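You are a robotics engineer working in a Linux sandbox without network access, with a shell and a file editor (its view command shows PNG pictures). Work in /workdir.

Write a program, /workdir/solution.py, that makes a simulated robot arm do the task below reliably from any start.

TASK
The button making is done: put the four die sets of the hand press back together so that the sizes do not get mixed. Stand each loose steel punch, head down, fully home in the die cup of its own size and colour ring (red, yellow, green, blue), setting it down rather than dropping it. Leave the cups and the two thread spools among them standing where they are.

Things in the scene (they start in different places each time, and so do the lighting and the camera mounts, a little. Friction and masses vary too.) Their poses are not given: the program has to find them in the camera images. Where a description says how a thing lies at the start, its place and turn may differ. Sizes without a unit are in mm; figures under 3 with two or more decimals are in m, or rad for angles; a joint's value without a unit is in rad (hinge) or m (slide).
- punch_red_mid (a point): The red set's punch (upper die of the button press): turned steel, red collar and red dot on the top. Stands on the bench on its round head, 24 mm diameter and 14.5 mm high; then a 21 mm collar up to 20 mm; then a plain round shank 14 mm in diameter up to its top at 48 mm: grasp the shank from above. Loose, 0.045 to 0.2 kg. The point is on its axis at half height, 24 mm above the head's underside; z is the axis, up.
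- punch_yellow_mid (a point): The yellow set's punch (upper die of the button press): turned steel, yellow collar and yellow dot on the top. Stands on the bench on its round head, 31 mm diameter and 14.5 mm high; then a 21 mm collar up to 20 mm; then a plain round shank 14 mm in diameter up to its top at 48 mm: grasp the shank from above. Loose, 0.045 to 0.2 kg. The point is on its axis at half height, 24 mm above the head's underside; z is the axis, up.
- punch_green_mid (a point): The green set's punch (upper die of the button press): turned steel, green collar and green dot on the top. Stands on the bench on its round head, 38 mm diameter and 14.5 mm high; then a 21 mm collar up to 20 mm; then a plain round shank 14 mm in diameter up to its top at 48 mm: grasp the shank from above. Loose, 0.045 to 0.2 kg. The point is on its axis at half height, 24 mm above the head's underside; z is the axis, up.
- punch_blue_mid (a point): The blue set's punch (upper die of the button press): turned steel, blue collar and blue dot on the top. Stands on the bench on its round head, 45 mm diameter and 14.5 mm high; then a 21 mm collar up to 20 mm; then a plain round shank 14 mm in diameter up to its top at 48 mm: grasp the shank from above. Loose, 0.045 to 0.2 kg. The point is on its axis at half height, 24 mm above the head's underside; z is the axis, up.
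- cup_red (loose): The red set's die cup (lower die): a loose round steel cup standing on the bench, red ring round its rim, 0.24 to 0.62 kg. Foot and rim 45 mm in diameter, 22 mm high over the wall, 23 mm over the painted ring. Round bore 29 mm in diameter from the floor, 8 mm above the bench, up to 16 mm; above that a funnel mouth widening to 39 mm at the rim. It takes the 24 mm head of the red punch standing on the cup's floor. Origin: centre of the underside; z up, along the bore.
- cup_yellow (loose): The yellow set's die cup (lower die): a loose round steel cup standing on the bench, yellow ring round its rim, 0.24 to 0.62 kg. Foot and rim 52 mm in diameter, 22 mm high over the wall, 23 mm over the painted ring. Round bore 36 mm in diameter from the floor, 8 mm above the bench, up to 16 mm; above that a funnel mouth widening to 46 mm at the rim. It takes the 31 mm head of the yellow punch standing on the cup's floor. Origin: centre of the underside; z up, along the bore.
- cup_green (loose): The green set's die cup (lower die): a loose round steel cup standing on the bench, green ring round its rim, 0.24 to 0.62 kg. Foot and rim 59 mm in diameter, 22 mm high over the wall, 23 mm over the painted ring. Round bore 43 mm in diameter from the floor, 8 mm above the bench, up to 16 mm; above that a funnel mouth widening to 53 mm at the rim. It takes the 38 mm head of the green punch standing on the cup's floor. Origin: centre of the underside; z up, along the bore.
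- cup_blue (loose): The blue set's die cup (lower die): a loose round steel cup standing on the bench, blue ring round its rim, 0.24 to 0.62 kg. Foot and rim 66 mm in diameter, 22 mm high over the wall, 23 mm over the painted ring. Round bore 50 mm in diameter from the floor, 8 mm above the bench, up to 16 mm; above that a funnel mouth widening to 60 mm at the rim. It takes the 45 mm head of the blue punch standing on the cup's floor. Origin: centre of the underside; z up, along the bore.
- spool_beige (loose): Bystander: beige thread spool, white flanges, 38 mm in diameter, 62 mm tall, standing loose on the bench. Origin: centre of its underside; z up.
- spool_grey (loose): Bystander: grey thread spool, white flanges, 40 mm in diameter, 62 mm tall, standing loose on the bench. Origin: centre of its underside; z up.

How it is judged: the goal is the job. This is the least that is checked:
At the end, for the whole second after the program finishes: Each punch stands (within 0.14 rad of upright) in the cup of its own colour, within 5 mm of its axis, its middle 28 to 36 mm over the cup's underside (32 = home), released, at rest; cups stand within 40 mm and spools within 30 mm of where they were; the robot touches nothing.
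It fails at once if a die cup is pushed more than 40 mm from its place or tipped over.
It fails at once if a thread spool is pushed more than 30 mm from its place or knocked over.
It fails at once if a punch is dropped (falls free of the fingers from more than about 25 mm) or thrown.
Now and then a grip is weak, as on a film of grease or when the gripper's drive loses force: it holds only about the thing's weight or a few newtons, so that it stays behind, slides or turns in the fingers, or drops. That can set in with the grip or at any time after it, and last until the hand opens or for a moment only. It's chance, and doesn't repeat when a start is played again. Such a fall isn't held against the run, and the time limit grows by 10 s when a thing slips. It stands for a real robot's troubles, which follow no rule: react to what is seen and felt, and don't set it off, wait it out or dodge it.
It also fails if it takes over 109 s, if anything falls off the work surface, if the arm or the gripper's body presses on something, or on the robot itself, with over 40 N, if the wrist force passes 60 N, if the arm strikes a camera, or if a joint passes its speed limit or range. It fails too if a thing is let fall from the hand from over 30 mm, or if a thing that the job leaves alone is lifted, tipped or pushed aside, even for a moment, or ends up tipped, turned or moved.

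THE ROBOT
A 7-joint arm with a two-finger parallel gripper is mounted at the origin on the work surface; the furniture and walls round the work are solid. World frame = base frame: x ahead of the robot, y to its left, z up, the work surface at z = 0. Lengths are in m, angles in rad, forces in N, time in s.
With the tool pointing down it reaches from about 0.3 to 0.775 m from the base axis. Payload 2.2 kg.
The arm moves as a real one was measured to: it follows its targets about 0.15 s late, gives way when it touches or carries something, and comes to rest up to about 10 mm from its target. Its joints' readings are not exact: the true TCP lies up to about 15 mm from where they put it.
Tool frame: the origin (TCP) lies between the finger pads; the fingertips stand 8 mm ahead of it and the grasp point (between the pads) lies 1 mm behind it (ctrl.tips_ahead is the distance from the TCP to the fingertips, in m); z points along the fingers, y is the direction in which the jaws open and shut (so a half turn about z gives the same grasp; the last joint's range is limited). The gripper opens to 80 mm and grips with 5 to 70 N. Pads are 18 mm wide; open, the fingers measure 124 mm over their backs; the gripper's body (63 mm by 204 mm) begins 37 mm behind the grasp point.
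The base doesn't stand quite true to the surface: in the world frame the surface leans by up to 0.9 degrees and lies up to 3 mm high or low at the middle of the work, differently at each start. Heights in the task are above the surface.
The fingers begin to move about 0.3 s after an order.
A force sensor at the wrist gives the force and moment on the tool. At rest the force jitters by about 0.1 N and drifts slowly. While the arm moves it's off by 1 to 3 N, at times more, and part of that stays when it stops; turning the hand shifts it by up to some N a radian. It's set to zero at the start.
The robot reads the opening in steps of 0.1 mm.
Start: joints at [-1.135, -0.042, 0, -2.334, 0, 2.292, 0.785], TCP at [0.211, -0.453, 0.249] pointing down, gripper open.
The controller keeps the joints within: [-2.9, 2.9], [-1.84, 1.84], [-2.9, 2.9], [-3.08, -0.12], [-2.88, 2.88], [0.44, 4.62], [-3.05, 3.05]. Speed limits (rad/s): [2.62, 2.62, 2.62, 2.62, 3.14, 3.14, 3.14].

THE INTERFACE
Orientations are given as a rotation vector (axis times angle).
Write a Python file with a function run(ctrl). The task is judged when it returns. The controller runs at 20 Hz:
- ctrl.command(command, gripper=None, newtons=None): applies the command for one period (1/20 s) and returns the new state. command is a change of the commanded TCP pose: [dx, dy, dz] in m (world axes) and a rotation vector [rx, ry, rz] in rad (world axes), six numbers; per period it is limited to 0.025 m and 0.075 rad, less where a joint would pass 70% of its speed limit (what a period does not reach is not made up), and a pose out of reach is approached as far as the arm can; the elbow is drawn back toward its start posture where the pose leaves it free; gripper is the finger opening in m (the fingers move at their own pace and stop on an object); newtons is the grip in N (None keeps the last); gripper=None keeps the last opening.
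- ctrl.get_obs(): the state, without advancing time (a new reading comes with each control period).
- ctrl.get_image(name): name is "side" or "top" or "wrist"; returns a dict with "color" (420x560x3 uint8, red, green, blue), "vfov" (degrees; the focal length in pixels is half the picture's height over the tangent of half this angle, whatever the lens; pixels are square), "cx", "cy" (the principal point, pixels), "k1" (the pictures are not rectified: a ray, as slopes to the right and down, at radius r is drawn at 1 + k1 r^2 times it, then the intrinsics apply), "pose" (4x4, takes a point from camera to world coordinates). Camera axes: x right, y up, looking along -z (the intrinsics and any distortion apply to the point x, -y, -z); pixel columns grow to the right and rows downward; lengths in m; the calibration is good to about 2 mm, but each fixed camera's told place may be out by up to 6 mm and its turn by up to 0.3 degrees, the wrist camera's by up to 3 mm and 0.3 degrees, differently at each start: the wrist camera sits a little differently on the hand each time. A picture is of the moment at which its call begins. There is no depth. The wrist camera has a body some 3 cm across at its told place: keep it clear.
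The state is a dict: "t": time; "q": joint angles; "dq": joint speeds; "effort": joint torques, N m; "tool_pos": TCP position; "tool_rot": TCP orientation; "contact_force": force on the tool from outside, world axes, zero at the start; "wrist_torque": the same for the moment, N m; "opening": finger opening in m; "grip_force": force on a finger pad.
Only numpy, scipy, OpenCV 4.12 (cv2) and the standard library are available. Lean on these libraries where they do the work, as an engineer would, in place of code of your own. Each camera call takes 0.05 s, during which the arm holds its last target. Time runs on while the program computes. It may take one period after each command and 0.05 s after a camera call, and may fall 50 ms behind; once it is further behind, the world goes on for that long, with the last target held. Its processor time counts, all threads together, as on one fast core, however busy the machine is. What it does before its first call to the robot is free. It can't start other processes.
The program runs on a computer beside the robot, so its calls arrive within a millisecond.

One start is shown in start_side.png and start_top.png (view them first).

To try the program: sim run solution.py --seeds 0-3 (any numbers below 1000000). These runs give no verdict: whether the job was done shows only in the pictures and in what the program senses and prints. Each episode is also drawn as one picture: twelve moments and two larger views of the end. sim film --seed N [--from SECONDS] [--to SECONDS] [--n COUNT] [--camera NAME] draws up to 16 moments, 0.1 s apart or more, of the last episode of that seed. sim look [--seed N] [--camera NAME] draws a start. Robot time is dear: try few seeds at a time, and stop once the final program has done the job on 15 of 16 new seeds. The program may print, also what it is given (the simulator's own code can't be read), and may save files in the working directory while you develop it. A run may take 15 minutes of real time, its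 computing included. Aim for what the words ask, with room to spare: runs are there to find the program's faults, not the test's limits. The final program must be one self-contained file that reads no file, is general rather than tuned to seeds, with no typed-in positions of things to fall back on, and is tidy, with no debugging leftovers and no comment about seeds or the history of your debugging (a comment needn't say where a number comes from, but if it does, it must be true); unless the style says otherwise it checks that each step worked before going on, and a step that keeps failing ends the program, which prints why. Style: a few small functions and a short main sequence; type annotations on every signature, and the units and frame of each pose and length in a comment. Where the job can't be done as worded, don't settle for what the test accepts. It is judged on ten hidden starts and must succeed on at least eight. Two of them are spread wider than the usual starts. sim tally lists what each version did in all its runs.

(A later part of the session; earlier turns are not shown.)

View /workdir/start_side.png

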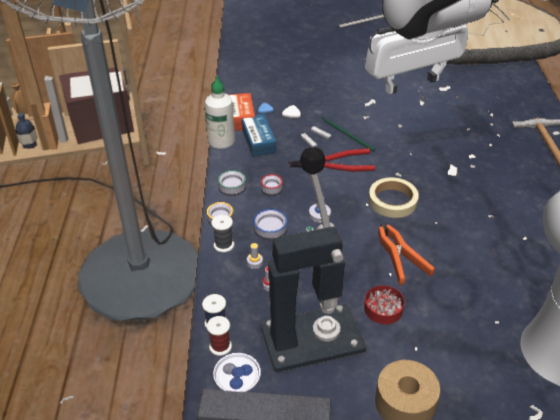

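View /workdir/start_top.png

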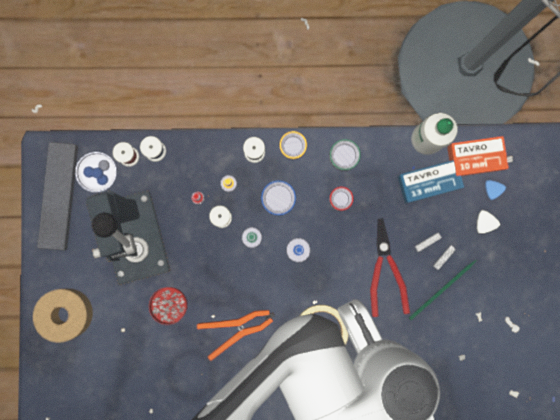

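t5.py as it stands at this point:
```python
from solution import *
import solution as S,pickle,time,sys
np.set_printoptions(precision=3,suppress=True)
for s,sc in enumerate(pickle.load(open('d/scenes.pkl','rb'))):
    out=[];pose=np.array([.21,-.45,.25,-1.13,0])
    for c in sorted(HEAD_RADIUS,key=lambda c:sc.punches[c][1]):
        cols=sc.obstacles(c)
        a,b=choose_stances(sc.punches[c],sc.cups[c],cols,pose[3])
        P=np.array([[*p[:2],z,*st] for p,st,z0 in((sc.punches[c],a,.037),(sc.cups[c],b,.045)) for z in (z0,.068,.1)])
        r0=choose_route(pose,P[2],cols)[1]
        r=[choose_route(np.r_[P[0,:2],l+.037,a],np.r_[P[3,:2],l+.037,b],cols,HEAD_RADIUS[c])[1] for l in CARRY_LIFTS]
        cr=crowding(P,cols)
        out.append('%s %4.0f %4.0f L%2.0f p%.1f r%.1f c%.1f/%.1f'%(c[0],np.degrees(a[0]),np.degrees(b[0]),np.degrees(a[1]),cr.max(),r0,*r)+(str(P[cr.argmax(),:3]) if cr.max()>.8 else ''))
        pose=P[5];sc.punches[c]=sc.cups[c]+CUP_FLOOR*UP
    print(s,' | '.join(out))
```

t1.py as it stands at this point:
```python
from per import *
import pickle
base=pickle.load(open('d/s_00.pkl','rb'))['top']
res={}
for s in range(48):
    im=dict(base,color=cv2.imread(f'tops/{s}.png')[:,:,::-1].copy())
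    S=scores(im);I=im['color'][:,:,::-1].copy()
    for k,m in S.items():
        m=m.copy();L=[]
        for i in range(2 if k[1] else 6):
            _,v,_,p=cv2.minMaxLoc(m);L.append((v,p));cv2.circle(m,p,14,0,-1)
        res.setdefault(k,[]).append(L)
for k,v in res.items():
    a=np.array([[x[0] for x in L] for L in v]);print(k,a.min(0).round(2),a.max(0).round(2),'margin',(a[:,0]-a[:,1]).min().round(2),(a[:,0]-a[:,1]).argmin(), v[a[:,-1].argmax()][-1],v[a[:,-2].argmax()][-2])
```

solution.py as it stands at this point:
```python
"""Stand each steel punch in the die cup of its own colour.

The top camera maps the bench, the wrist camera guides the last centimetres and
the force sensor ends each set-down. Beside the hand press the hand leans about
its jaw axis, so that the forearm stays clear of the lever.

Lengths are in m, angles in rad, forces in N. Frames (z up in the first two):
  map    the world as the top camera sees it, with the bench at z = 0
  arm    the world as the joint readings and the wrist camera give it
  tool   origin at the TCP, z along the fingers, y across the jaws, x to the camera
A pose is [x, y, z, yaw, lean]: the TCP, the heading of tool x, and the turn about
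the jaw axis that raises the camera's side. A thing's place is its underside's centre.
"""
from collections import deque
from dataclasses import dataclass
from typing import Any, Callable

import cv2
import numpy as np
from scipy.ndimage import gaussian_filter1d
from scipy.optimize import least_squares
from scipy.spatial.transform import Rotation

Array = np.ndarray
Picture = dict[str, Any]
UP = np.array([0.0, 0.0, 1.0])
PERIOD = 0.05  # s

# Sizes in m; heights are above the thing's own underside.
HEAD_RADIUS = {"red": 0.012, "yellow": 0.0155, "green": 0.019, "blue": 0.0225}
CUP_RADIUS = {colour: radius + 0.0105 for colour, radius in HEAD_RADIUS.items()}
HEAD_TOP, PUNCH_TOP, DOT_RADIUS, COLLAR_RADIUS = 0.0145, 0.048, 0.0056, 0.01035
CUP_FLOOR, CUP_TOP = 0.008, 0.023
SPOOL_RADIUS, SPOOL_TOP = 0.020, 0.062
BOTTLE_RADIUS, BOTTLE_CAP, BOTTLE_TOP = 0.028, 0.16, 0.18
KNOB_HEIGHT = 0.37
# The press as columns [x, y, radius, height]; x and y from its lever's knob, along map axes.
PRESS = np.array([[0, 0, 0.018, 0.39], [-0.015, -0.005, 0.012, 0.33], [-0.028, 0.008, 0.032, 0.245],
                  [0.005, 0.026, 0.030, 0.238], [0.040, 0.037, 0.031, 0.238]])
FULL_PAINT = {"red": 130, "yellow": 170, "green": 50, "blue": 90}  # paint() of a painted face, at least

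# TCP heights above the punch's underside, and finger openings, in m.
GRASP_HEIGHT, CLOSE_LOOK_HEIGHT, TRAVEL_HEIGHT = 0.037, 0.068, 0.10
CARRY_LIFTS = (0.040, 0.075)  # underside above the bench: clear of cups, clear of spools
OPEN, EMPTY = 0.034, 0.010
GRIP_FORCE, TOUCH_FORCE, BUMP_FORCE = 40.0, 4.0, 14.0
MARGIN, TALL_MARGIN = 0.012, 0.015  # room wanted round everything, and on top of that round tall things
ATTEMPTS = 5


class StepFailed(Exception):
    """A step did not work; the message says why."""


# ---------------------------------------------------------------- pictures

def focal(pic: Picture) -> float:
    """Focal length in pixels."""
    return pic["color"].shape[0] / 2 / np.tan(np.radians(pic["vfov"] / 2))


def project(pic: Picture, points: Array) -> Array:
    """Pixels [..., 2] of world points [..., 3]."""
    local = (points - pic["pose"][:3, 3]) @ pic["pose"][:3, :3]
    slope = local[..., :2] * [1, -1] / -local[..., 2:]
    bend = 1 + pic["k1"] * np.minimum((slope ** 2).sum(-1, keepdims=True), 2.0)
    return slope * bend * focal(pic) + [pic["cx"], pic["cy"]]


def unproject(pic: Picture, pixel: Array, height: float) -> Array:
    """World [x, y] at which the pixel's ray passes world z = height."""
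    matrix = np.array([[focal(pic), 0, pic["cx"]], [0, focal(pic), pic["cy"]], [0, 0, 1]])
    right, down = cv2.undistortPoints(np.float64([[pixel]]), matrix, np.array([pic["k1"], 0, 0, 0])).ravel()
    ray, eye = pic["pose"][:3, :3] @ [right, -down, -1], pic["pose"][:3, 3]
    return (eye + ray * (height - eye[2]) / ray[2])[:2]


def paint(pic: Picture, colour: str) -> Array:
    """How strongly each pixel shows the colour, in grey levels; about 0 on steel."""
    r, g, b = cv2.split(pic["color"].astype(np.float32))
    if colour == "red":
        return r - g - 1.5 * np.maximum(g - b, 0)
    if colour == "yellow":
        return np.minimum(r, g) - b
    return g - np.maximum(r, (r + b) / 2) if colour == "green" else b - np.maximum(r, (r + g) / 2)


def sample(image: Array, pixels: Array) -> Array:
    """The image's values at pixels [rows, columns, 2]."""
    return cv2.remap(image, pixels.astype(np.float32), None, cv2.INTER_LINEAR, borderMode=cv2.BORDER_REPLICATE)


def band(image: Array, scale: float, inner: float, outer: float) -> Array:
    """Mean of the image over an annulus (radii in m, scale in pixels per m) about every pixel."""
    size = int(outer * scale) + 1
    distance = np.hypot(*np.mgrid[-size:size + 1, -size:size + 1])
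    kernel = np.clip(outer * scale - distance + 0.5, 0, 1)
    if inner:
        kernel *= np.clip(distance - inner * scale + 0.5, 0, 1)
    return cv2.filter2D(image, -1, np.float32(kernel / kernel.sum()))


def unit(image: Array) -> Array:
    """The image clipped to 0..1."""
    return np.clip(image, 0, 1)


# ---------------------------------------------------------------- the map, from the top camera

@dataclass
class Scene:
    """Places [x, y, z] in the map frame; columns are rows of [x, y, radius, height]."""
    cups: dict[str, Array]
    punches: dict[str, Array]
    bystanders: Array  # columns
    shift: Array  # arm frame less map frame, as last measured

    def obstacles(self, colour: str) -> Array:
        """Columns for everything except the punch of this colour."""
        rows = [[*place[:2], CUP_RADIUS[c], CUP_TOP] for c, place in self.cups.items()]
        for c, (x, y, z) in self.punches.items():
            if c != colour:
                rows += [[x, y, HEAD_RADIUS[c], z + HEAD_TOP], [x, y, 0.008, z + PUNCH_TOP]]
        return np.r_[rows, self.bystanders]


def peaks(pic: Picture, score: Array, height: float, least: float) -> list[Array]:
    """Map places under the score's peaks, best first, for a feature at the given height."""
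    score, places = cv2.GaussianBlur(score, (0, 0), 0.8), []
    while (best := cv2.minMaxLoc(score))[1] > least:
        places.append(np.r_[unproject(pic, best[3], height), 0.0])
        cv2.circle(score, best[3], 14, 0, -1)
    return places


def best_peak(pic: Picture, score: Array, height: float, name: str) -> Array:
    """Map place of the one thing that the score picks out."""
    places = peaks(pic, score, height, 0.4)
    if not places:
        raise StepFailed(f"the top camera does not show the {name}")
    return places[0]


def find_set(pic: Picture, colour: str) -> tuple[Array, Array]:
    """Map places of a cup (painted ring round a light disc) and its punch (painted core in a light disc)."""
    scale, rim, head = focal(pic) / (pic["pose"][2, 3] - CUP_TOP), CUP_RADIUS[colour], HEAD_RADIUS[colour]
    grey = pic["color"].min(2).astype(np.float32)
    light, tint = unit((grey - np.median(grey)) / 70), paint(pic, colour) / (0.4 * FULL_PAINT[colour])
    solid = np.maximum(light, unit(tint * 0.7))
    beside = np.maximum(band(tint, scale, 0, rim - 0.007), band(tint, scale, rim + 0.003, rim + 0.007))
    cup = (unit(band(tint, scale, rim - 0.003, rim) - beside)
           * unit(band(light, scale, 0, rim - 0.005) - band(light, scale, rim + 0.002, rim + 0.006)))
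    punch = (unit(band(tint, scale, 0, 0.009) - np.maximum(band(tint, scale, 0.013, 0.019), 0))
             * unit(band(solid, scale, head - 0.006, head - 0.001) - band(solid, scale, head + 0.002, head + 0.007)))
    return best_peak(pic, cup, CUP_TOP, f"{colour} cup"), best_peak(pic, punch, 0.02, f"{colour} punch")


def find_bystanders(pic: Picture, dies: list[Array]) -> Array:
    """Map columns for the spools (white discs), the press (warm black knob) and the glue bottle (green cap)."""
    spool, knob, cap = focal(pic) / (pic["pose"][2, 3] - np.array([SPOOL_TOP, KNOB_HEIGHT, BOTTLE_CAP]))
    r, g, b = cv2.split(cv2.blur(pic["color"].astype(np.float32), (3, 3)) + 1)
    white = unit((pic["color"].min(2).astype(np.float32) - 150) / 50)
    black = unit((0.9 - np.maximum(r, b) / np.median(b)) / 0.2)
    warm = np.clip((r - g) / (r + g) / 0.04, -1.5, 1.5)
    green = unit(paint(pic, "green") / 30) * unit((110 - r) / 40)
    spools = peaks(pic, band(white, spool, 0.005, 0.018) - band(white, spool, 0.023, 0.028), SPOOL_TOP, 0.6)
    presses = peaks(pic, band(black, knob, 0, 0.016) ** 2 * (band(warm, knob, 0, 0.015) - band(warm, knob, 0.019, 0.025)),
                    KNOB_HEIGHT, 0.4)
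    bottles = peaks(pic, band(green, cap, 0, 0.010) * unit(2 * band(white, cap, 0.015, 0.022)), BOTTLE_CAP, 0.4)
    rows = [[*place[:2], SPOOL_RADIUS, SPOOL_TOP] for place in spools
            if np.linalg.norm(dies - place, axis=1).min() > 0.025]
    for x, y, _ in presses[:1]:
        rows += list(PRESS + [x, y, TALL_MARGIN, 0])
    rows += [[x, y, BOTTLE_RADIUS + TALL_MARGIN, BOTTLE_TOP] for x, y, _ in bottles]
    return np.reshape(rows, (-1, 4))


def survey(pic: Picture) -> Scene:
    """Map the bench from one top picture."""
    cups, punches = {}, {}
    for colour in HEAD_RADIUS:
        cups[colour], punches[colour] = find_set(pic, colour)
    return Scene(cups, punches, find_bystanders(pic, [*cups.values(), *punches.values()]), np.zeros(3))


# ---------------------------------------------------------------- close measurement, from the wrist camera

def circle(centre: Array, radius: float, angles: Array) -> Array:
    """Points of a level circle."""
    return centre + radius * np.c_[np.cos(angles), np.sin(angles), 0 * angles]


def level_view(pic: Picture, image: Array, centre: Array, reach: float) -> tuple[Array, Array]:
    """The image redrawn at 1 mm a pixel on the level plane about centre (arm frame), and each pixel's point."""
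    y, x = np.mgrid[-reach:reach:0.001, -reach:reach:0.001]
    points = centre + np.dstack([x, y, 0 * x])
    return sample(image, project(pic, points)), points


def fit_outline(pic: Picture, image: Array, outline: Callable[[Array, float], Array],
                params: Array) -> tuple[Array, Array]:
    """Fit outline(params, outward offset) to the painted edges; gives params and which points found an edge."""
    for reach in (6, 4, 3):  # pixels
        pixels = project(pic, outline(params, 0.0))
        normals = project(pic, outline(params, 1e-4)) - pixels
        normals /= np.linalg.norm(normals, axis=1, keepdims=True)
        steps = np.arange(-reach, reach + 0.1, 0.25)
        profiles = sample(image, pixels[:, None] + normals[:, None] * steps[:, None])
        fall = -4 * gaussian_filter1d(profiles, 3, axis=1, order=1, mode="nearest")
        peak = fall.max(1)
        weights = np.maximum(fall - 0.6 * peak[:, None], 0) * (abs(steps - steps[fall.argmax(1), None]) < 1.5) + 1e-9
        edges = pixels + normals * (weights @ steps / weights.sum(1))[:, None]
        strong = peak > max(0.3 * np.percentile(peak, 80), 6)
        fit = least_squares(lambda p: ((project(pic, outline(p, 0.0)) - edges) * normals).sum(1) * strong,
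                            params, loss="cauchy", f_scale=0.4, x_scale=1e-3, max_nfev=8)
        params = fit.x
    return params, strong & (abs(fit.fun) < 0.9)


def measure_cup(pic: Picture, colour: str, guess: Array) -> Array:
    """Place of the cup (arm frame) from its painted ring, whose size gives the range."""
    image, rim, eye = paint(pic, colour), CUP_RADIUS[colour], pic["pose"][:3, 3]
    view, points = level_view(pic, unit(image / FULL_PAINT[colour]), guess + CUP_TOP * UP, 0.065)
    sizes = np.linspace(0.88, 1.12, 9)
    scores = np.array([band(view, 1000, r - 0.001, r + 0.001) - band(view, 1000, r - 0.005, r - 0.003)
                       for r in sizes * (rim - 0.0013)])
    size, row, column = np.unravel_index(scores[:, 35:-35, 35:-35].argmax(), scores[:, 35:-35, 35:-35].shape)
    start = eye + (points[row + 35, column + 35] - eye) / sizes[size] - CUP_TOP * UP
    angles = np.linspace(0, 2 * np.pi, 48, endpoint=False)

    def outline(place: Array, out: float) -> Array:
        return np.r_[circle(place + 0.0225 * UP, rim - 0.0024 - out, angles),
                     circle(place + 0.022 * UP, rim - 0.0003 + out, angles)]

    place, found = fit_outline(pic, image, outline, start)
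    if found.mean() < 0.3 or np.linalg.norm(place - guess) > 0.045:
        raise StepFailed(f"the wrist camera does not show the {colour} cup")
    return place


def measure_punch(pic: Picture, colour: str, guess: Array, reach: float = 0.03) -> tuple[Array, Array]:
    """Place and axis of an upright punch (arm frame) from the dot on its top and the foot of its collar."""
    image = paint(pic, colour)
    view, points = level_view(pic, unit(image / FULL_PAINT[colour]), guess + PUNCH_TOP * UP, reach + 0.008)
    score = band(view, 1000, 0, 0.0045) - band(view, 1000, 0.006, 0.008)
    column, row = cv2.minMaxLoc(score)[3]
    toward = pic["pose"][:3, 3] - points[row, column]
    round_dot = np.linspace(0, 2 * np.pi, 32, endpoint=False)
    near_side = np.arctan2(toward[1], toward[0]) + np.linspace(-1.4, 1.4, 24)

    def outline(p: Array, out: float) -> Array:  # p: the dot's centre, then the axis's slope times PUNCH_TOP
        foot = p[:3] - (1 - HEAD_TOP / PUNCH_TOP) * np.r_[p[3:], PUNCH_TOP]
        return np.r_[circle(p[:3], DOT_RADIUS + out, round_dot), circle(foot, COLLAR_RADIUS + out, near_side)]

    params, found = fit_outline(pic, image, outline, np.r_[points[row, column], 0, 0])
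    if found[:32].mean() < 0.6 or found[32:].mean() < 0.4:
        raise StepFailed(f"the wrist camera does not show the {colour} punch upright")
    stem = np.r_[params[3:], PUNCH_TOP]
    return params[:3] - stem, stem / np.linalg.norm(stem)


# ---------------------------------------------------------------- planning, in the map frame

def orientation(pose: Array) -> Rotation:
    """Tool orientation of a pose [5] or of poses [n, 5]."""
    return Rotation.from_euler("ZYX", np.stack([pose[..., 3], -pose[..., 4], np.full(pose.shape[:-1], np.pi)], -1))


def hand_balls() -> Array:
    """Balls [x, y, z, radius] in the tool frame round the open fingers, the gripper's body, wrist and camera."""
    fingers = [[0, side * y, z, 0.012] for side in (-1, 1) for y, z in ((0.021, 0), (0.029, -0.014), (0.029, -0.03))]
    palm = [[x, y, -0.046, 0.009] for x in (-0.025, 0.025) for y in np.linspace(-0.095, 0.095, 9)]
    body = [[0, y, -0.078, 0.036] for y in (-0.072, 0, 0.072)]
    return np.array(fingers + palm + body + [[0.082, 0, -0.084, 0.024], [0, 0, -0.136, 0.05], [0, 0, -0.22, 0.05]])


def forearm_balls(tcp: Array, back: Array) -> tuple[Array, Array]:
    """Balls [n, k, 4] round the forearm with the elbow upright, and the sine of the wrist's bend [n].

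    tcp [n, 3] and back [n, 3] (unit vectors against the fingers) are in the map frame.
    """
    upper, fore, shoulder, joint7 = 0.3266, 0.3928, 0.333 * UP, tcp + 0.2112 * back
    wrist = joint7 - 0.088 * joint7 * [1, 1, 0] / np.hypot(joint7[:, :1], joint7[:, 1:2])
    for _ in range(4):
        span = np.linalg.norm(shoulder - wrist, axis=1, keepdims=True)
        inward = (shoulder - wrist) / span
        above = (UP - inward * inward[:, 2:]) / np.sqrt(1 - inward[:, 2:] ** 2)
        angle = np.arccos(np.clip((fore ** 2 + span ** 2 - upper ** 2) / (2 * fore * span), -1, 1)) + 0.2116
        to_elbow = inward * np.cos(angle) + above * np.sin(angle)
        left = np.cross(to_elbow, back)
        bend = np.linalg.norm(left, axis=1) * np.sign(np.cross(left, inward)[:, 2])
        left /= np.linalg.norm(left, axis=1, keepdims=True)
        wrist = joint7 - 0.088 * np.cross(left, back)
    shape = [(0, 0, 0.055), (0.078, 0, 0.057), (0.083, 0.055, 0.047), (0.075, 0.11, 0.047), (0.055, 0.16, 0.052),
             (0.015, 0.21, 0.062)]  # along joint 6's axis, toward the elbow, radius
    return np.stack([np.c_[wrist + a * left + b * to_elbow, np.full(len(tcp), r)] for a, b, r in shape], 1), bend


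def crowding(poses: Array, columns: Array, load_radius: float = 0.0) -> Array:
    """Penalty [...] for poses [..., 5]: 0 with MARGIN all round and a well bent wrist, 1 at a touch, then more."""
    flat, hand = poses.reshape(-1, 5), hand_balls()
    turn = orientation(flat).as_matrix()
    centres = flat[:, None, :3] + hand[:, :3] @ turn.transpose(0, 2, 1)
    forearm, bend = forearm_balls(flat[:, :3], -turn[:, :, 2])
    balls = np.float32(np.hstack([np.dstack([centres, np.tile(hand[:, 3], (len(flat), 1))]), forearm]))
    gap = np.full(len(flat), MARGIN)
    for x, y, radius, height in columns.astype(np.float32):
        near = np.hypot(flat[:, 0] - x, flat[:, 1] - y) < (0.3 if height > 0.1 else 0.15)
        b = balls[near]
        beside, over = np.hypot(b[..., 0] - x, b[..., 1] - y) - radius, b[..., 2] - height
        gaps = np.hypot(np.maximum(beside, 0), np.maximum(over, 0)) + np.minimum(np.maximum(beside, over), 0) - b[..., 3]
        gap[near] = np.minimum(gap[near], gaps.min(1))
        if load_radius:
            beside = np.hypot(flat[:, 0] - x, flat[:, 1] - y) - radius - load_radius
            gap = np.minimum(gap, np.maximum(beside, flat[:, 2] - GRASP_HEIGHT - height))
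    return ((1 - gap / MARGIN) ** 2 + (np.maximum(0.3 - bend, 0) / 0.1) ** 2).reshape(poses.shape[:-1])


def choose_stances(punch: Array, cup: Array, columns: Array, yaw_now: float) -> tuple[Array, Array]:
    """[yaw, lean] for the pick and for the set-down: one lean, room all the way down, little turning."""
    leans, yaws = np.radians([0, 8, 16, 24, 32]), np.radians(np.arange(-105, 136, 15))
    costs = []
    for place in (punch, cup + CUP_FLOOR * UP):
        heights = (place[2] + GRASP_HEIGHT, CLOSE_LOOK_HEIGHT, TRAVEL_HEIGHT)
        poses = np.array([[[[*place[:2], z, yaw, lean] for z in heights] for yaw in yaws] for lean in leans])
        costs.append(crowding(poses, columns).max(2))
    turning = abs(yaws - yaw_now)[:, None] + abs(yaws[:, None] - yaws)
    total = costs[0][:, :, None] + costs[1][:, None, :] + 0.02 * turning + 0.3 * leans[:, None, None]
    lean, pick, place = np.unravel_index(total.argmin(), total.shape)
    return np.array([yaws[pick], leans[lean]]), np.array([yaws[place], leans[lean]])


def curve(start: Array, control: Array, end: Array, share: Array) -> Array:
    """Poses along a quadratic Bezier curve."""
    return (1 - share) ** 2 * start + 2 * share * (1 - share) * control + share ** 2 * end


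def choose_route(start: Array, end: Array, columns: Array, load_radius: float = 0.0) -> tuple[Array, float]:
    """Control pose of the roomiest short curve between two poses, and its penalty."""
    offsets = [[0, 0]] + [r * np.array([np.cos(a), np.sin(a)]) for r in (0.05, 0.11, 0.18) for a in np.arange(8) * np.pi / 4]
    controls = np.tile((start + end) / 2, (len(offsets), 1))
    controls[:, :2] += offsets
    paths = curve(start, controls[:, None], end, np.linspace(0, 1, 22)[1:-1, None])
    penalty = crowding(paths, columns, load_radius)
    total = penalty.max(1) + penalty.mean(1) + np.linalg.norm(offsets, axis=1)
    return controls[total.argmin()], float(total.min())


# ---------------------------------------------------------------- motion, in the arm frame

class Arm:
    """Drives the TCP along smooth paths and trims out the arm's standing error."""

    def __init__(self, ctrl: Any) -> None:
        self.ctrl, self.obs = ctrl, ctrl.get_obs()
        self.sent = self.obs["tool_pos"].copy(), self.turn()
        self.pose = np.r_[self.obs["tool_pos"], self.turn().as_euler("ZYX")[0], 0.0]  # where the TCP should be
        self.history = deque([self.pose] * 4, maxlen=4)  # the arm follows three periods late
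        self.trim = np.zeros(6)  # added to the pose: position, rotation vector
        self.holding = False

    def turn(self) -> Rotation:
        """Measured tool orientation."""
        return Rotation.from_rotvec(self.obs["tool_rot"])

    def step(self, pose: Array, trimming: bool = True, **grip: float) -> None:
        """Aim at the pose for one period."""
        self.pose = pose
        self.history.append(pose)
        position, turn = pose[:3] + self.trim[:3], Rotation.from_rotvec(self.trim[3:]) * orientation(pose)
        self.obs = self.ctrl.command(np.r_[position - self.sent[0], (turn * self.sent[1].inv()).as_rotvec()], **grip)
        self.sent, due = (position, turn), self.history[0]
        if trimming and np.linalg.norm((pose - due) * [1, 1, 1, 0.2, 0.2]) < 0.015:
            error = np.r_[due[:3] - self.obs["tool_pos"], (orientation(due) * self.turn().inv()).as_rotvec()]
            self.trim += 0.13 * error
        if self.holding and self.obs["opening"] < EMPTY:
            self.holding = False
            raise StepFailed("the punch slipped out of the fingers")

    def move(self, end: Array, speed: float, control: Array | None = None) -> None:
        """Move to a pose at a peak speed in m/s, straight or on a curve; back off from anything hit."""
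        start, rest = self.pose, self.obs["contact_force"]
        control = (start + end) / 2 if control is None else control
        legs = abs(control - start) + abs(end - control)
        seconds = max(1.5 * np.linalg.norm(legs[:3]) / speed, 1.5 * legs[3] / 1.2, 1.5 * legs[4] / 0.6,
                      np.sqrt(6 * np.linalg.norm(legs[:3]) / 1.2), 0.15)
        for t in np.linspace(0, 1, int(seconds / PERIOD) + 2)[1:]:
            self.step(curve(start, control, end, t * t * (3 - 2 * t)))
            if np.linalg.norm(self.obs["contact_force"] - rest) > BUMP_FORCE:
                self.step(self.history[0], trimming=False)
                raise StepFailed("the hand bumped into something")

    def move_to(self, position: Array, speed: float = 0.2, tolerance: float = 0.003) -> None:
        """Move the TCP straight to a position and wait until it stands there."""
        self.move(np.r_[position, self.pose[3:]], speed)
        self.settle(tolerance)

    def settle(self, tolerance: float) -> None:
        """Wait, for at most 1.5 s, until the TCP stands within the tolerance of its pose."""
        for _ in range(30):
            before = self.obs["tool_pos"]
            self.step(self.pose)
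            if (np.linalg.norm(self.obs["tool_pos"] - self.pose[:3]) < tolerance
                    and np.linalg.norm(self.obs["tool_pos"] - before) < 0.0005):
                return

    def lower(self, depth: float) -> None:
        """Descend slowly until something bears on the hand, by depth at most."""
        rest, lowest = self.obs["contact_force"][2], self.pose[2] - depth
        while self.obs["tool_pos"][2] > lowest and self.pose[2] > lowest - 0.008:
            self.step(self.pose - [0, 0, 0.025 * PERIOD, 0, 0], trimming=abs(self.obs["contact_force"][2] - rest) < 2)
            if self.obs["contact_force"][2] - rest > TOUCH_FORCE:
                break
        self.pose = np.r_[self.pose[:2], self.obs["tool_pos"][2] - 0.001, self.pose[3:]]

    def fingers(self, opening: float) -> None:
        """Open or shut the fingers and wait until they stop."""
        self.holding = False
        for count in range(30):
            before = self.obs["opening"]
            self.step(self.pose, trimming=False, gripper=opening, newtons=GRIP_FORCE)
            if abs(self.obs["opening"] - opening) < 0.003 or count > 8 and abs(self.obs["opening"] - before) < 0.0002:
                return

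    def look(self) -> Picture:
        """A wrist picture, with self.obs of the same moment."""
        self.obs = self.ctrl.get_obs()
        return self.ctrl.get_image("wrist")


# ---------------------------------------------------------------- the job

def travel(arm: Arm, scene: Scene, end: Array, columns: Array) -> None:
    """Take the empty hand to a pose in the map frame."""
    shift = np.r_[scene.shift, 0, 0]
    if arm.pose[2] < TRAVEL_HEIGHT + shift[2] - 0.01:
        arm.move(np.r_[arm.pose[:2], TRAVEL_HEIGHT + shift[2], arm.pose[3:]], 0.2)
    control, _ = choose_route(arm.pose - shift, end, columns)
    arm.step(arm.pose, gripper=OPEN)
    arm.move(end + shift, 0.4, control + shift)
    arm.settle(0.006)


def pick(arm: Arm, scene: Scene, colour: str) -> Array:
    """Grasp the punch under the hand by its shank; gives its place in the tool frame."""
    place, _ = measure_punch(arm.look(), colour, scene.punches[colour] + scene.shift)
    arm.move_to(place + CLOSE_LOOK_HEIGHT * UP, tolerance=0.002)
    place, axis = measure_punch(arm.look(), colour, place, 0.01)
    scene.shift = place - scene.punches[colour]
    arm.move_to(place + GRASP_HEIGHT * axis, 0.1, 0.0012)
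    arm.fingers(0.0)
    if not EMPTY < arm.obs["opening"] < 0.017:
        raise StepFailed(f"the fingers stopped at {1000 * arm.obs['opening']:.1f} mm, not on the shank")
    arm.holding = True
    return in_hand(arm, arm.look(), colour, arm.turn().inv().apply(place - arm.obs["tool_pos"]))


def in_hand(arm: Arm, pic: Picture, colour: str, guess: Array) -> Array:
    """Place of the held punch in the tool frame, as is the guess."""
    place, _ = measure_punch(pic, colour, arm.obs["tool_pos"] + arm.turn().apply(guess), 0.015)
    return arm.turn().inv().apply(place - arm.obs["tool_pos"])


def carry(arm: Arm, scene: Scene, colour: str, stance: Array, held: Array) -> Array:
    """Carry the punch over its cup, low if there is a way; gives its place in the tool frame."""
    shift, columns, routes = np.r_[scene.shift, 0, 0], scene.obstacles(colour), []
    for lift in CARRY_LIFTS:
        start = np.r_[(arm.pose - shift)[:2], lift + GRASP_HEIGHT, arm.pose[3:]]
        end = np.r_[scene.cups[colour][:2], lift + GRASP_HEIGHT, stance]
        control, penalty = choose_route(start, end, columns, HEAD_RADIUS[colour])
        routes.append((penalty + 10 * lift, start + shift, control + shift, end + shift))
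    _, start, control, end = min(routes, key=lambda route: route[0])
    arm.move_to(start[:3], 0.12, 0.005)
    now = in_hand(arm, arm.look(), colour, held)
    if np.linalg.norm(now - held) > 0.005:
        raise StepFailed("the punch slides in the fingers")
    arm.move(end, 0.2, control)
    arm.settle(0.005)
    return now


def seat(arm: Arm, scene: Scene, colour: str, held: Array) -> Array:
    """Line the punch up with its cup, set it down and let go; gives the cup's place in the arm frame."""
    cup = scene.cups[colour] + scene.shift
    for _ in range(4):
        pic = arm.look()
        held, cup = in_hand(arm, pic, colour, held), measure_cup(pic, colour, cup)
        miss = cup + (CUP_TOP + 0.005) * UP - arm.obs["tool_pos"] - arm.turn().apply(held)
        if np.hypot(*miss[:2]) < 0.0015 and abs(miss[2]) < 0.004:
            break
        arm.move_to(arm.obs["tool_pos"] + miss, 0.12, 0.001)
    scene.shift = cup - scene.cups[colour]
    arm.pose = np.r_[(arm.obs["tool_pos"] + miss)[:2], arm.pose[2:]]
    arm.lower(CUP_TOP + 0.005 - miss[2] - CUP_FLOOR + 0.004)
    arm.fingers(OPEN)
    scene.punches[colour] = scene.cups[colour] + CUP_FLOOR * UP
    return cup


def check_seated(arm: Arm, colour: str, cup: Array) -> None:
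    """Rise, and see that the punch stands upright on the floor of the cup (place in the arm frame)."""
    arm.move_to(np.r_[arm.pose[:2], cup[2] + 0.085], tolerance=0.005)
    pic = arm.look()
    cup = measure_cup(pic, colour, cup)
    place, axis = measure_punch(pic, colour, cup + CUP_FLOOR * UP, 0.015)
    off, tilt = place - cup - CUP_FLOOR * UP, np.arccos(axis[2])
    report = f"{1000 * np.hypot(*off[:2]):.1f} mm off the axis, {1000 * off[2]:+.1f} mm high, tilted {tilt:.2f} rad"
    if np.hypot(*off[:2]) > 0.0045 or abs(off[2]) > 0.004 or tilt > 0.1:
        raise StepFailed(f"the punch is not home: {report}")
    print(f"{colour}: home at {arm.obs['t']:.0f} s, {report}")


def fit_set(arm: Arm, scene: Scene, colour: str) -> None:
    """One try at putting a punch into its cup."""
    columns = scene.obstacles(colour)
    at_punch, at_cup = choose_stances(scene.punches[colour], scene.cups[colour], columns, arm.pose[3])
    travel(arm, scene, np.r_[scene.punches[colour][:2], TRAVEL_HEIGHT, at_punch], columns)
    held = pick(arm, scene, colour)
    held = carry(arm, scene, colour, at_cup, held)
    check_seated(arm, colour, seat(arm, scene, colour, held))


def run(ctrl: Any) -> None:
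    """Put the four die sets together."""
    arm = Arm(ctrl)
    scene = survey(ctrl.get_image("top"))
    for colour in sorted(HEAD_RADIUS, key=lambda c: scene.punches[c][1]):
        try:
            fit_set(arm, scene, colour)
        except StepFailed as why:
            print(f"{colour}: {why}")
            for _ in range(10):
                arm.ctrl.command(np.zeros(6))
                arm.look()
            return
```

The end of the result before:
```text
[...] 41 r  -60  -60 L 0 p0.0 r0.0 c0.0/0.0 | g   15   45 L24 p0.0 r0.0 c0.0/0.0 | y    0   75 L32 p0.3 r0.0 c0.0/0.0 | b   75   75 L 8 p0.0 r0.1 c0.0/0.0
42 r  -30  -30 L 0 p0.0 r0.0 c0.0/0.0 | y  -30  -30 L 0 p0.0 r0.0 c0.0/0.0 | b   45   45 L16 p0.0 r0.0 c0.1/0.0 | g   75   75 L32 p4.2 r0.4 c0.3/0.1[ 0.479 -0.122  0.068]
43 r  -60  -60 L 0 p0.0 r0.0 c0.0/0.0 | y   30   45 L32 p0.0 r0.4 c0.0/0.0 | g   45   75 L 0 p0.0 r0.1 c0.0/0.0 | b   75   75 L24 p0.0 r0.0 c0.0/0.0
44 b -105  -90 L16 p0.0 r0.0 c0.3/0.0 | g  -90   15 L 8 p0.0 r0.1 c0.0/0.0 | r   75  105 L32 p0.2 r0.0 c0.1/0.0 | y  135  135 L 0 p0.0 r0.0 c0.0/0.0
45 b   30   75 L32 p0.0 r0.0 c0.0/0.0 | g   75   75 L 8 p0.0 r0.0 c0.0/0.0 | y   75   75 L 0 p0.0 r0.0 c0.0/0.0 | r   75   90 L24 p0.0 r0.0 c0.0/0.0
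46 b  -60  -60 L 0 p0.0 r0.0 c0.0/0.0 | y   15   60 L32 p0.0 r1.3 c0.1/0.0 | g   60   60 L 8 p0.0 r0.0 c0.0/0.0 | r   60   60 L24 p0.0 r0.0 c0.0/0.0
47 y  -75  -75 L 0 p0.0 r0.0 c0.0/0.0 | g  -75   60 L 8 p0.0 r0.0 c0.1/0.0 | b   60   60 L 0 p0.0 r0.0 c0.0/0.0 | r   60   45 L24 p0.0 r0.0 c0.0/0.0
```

```bash
cd /workdir; python3 - <<'E'
s=open('solution.py').read()
s=s.replace("np.radians([0, 8, 16, 24, 32])","np.radians(np.arange(0, 49, 6))")
a=s.index("    offsets = [[0, 0]]");b=s.index("    paths = curve(")
s=s[:a]+'''    detours = [[0, 0]] + [[r * np.cos(a), r * np.sin(a)] for r in (0.05, 0.11, 0.18) for a in np.arange(8) * np.pi / 4]
    middle = (start + end) / 2
    controls = np.array([np.r_[middle[:2] + detour, timing[2:]] for timing in (middle, start, end) for detour in detours])
'''+s[b:]
s=s.replace("np.linalg.norm(offsets, axis=1)","np.linalg.norm((controls - middle) * [1, 1, 1, 0.1, 0.1], axis=1)")
s=s.replace('''    toward = pic["pose"][:3, 3] - points[row, column]\n''','')
s=s.replace("np.arctan2(toward[1], toward[0]) + np.linspace(-1.4, 1.4, 24)",'np.arctan2(pic["pose"][0, 0], -pic["pose"][1, 0]) + np.pi + np.linspace(-1.3, 1.3, 24)')
open('solution.py','w').write(s)
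import pickle,numpy as np
P=pickle.load(open('d/s_00.pkl','rb'))['wrist']['pose'];print(np.arctan2(P[0,0],-P[1,0])+np.pi-2*np.pi,np.arctan2(P[1,1],P[0,1]))
E
python3 t5.py | grep -E '\[|r[1-9]'
cat > rec.py <<'E'


_run = run
def run(ctrl):
    import pickle, glob, traceback
    class Rec:
        tips_ahead = ctrl.tips_ahead
        log, ims = [], []
        def command(s, c, **k):
            o = ctrl.command(c, **k); s.log.append((o, ARMS[0].pose.copy(), ARMS[0].trim.copy(), k)); return o
        def get_obs(s): return ctrl.get_obs()
        def get_image(s, n):
            o = ctrl.get_obs(); im = ctrl.get_image(n); s.ims.append((n, im, o)); return im
    ARMS, calls = [], []
    init = Arm.__init__
    def spy_init(s, c): ARMS.append(s); init(s, c)
    Arm.__init__ = spy_init
    r = Rec()
    def wrap(name):
        f = globals()[name]
        def g(*a, **k):
            keep = [x for x in a if isinstance(x, (str, float, np.ndarray))]
            try: out = f(*a, **k)
            except Exception as e:
                calls.append((name, ctrl.get_obs()['t'], len(r.ims) - 1, keep, repr(e))); raise
            calls.append((name, ctrl.get_obs()['t'], len(r.ims) - 1, keep, __import__('copy').deepcopy(out) if name != 'survey' else dict(__import__('copy').deepcopy(out.__dict__)))); return out
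        globals()[name] = g
    for n in ('measure_cup', 'measure_punch', 'in_hand', 'choose_stances', 'choose_route', 'survey'): wrap(n)
    try: _run(r)
    finally:
        n = len(glob.glob('/workdir/d/r_*'))
        import os, time
        name = f'/workdir/d/r_{n:03d}_{os.getpid()}.pkl'; print(name)
        pickle.dump((r.log, r.ims, calls), open(name, 'wb'))
E
cat > go.sh <<'E'
cat solution.py rec.py > dev.py; sim run dev.py --seeds $1
E
sh go.sh 1
```

```text
-4.276658361952432 -1.1350365003302363
31 y  -60  -60 L 0 p0.0 r0.0 c0.0/0.0 | r  -60  -60 L 0 p0.0 r0.0 c0.0/0.0 | b   30   45 L18 p0.0 r0.1 c0.0/0.0 | g  120  120 L42 p1.6 r0.0 c0.1/0.0[ 0.486 -0.129  0.037]
seed 1: ran (5.6 s, 0.35 s of it while the program computed)
  peaks (forces smoothed over 0.04 s; joint_speed as a share of its limit): {'wrist_N': 0.46, 'joint_speed': 0.43}
  printed:
    red: the wrist camera does not show the red punch upright
    /workdir/d/r_000_2024.pkl
seed 1 drawn, picture: /workdir/pics/film_11_1.png
1 run
```

```bash
cd /workdir; sed -i 's/np.arctan2(pic\["pose"\]\[0, 0\], -pic\["pose"\]\[1, 0\]) + np.pi + /np.arctan2(pic["pose"][1, 1], pic["pose"][0, 1]) + /' solution.py
cat > show.py <<'E'
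import pickle,sys,glob,cv2,numpy as np
np.set_printoptions(precision=1,suppress=True,linewidth=200)
f=sorted(glob.glob('d/r_*'))[-1] if len(sys.argv)<2 or sys.argv[1]=='-' else glob.glob(f'd/r_{int(sys.argv[1]):03d}*')[0]
log,ims,calls=pickle.load(open(f,'rb'))
t0,t1=(float(sys.argv[2]),float(sys.argv[3])) if len(sys.argv)>3 else (0,999)
for n,t,i,a,out in calls:
    if n=='survey' or not t0<=t<=t1: continue
    if n=='choose_stances': print('%.2f'%t,n,np.degrees(out))
    elif n=='choose_route': print('%.2f'%t,n,'%.2f'%out[1])
    else: print('%.2f'%t,i,n,a[0],out if isinstance(out,str) else np.array(out).ravel()*1000,'tcp',ims[i][2]['tool_pos']*1000)
if len(sys.argv)>4:
    for o,p,tr,k in log:
        if t0<=o['t']<=t1: print('%.2f'%o['t'],p[:3]*1000,(o['tool_pos']-p[:3])*1000,tr*1000,o['contact_force'],'%.1f %.1f'%(o['opening']*1000,o['grip_force']),k)
I=[]
for k,(n,im,o) in enumerate(ims):
    if t0<=o['t']<=t1:
        a=im['color'][:,:,::-1].copy();cv2.putText(a,'%d %.1f'%(k,o['t']),(5,25),0,.8,(255,255,255),2);I.append(a)
I=I[:36];w=6 if len(I)>12 else 4
while len(I)%w:I.append(I[0]*0)
M=np.vstack([np.hstack(I[k:k+w]) for k in range(0,len(I),w)]);s=min(1,2000/M.shape[1]);cv2.imwrite('m.png',cv2.resize(M,None,fx=s,fy=s,interpolation=cv2.INTER_AREA))
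E
sh go.sh 1; python3 show.py
```

View /workdir/m.png

```text
seed 1: ran (20.14 s, 0.34 s of it while the program computed)
  peaks (forces smoothed over 0.04 s; joint_speed as a share of its limit): {'wrist_N': 10.01, 'joint_speed': 0.43}
  printed:
    red: the punch is not home: 1.5 mm off the axis, -4.0 mm high, tilted 0.03 rad
    /workdir/d/r_001_2061.pkl
seed 1 drawn, picture: /workdir/pics/film_12_1.png
1 run
0.39 choose_stances [[45. 24.]
 [90. 24.]]
0.39 choose_route 0.00
3.29 1 measure_punch red [ 472.  -470.3    1.4   21.8   35.3  999.1] tcp [ 474.1 -452.1  100.8]
5.29 2 measure_punch red [ 472.  -468.8    2.    22.4   28.8  999.3] tcp [ 472.2 -471.7   68.6]
7.29 3 measure_punch red [ 472.4 -468.3    3.9   27.6   34.7  999. ] tcp [ 473.8 -469.    38.2]
7.29 3 in_hand red [-14.2  -1.7  31.2] tcp [ 473.8 -469.    38.2]
7.29 choose_route 0.05
7.29 choose_route 0.00
8.74 4 measure_punch red [ 470.8 -466.4   45.1   28.9   26.9  999.2] tcp [ 472.2 -467.4   79.4]
8.74 4 in_hand red [-14.3  -1.7  31.3] tcp [ 472.2 -467.4   79.4]
11.19 5 measure_punch red [ 477.9 -208.8   46.1    7.8   33.   999.4] tcp [ 479.8 -208.8   80.1]
11.19 5 in_hand red [-14.3  -1.8  30.9] tcp [ 479.8 -208.8   80.1]
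11.19 5 measure_cup red [ 486.7 -208.2    4.6] tcp [ 479.8 -208.8   80.1]
13.04 6 measure_punch red [ 488.5 -209.7   31.2   -2.3   54.2  998.5] tcp [ 490.1 -209.1   65. ]
13.04 6 in_hand red [-14.1  -1.8  30.7] tcp [ 490.1 -209.1   65. ]
13.04 6 measure_cup red [ 486.9 -208.     2.9] tcp [ 490.1 -209.1   65. ]
14.74 7 measure_punch red [ 487.4 -208.    29.5    2.7   47.1  998.9] tcp [ 489.1 -207.6   63.4]
14.74 7 in_hand red [-14.2  -1.7  30.8] tcp [ 489.1 -207.6   63.4]
14.74 7 measure_cup red [ 487.1 -207.8    4.8] tcp [ 489.1 -207.6   63.4]
17.84 8 measure_cup red [ 485.  -206.7    4.4] tcp [ 488.5 -207.4   89.9]
17.84 8 measure_punch red [ 486.4 -207.3    8.4    8.3   33.2  999.4] tcp [ 488.5 -207.4   89.9]
```

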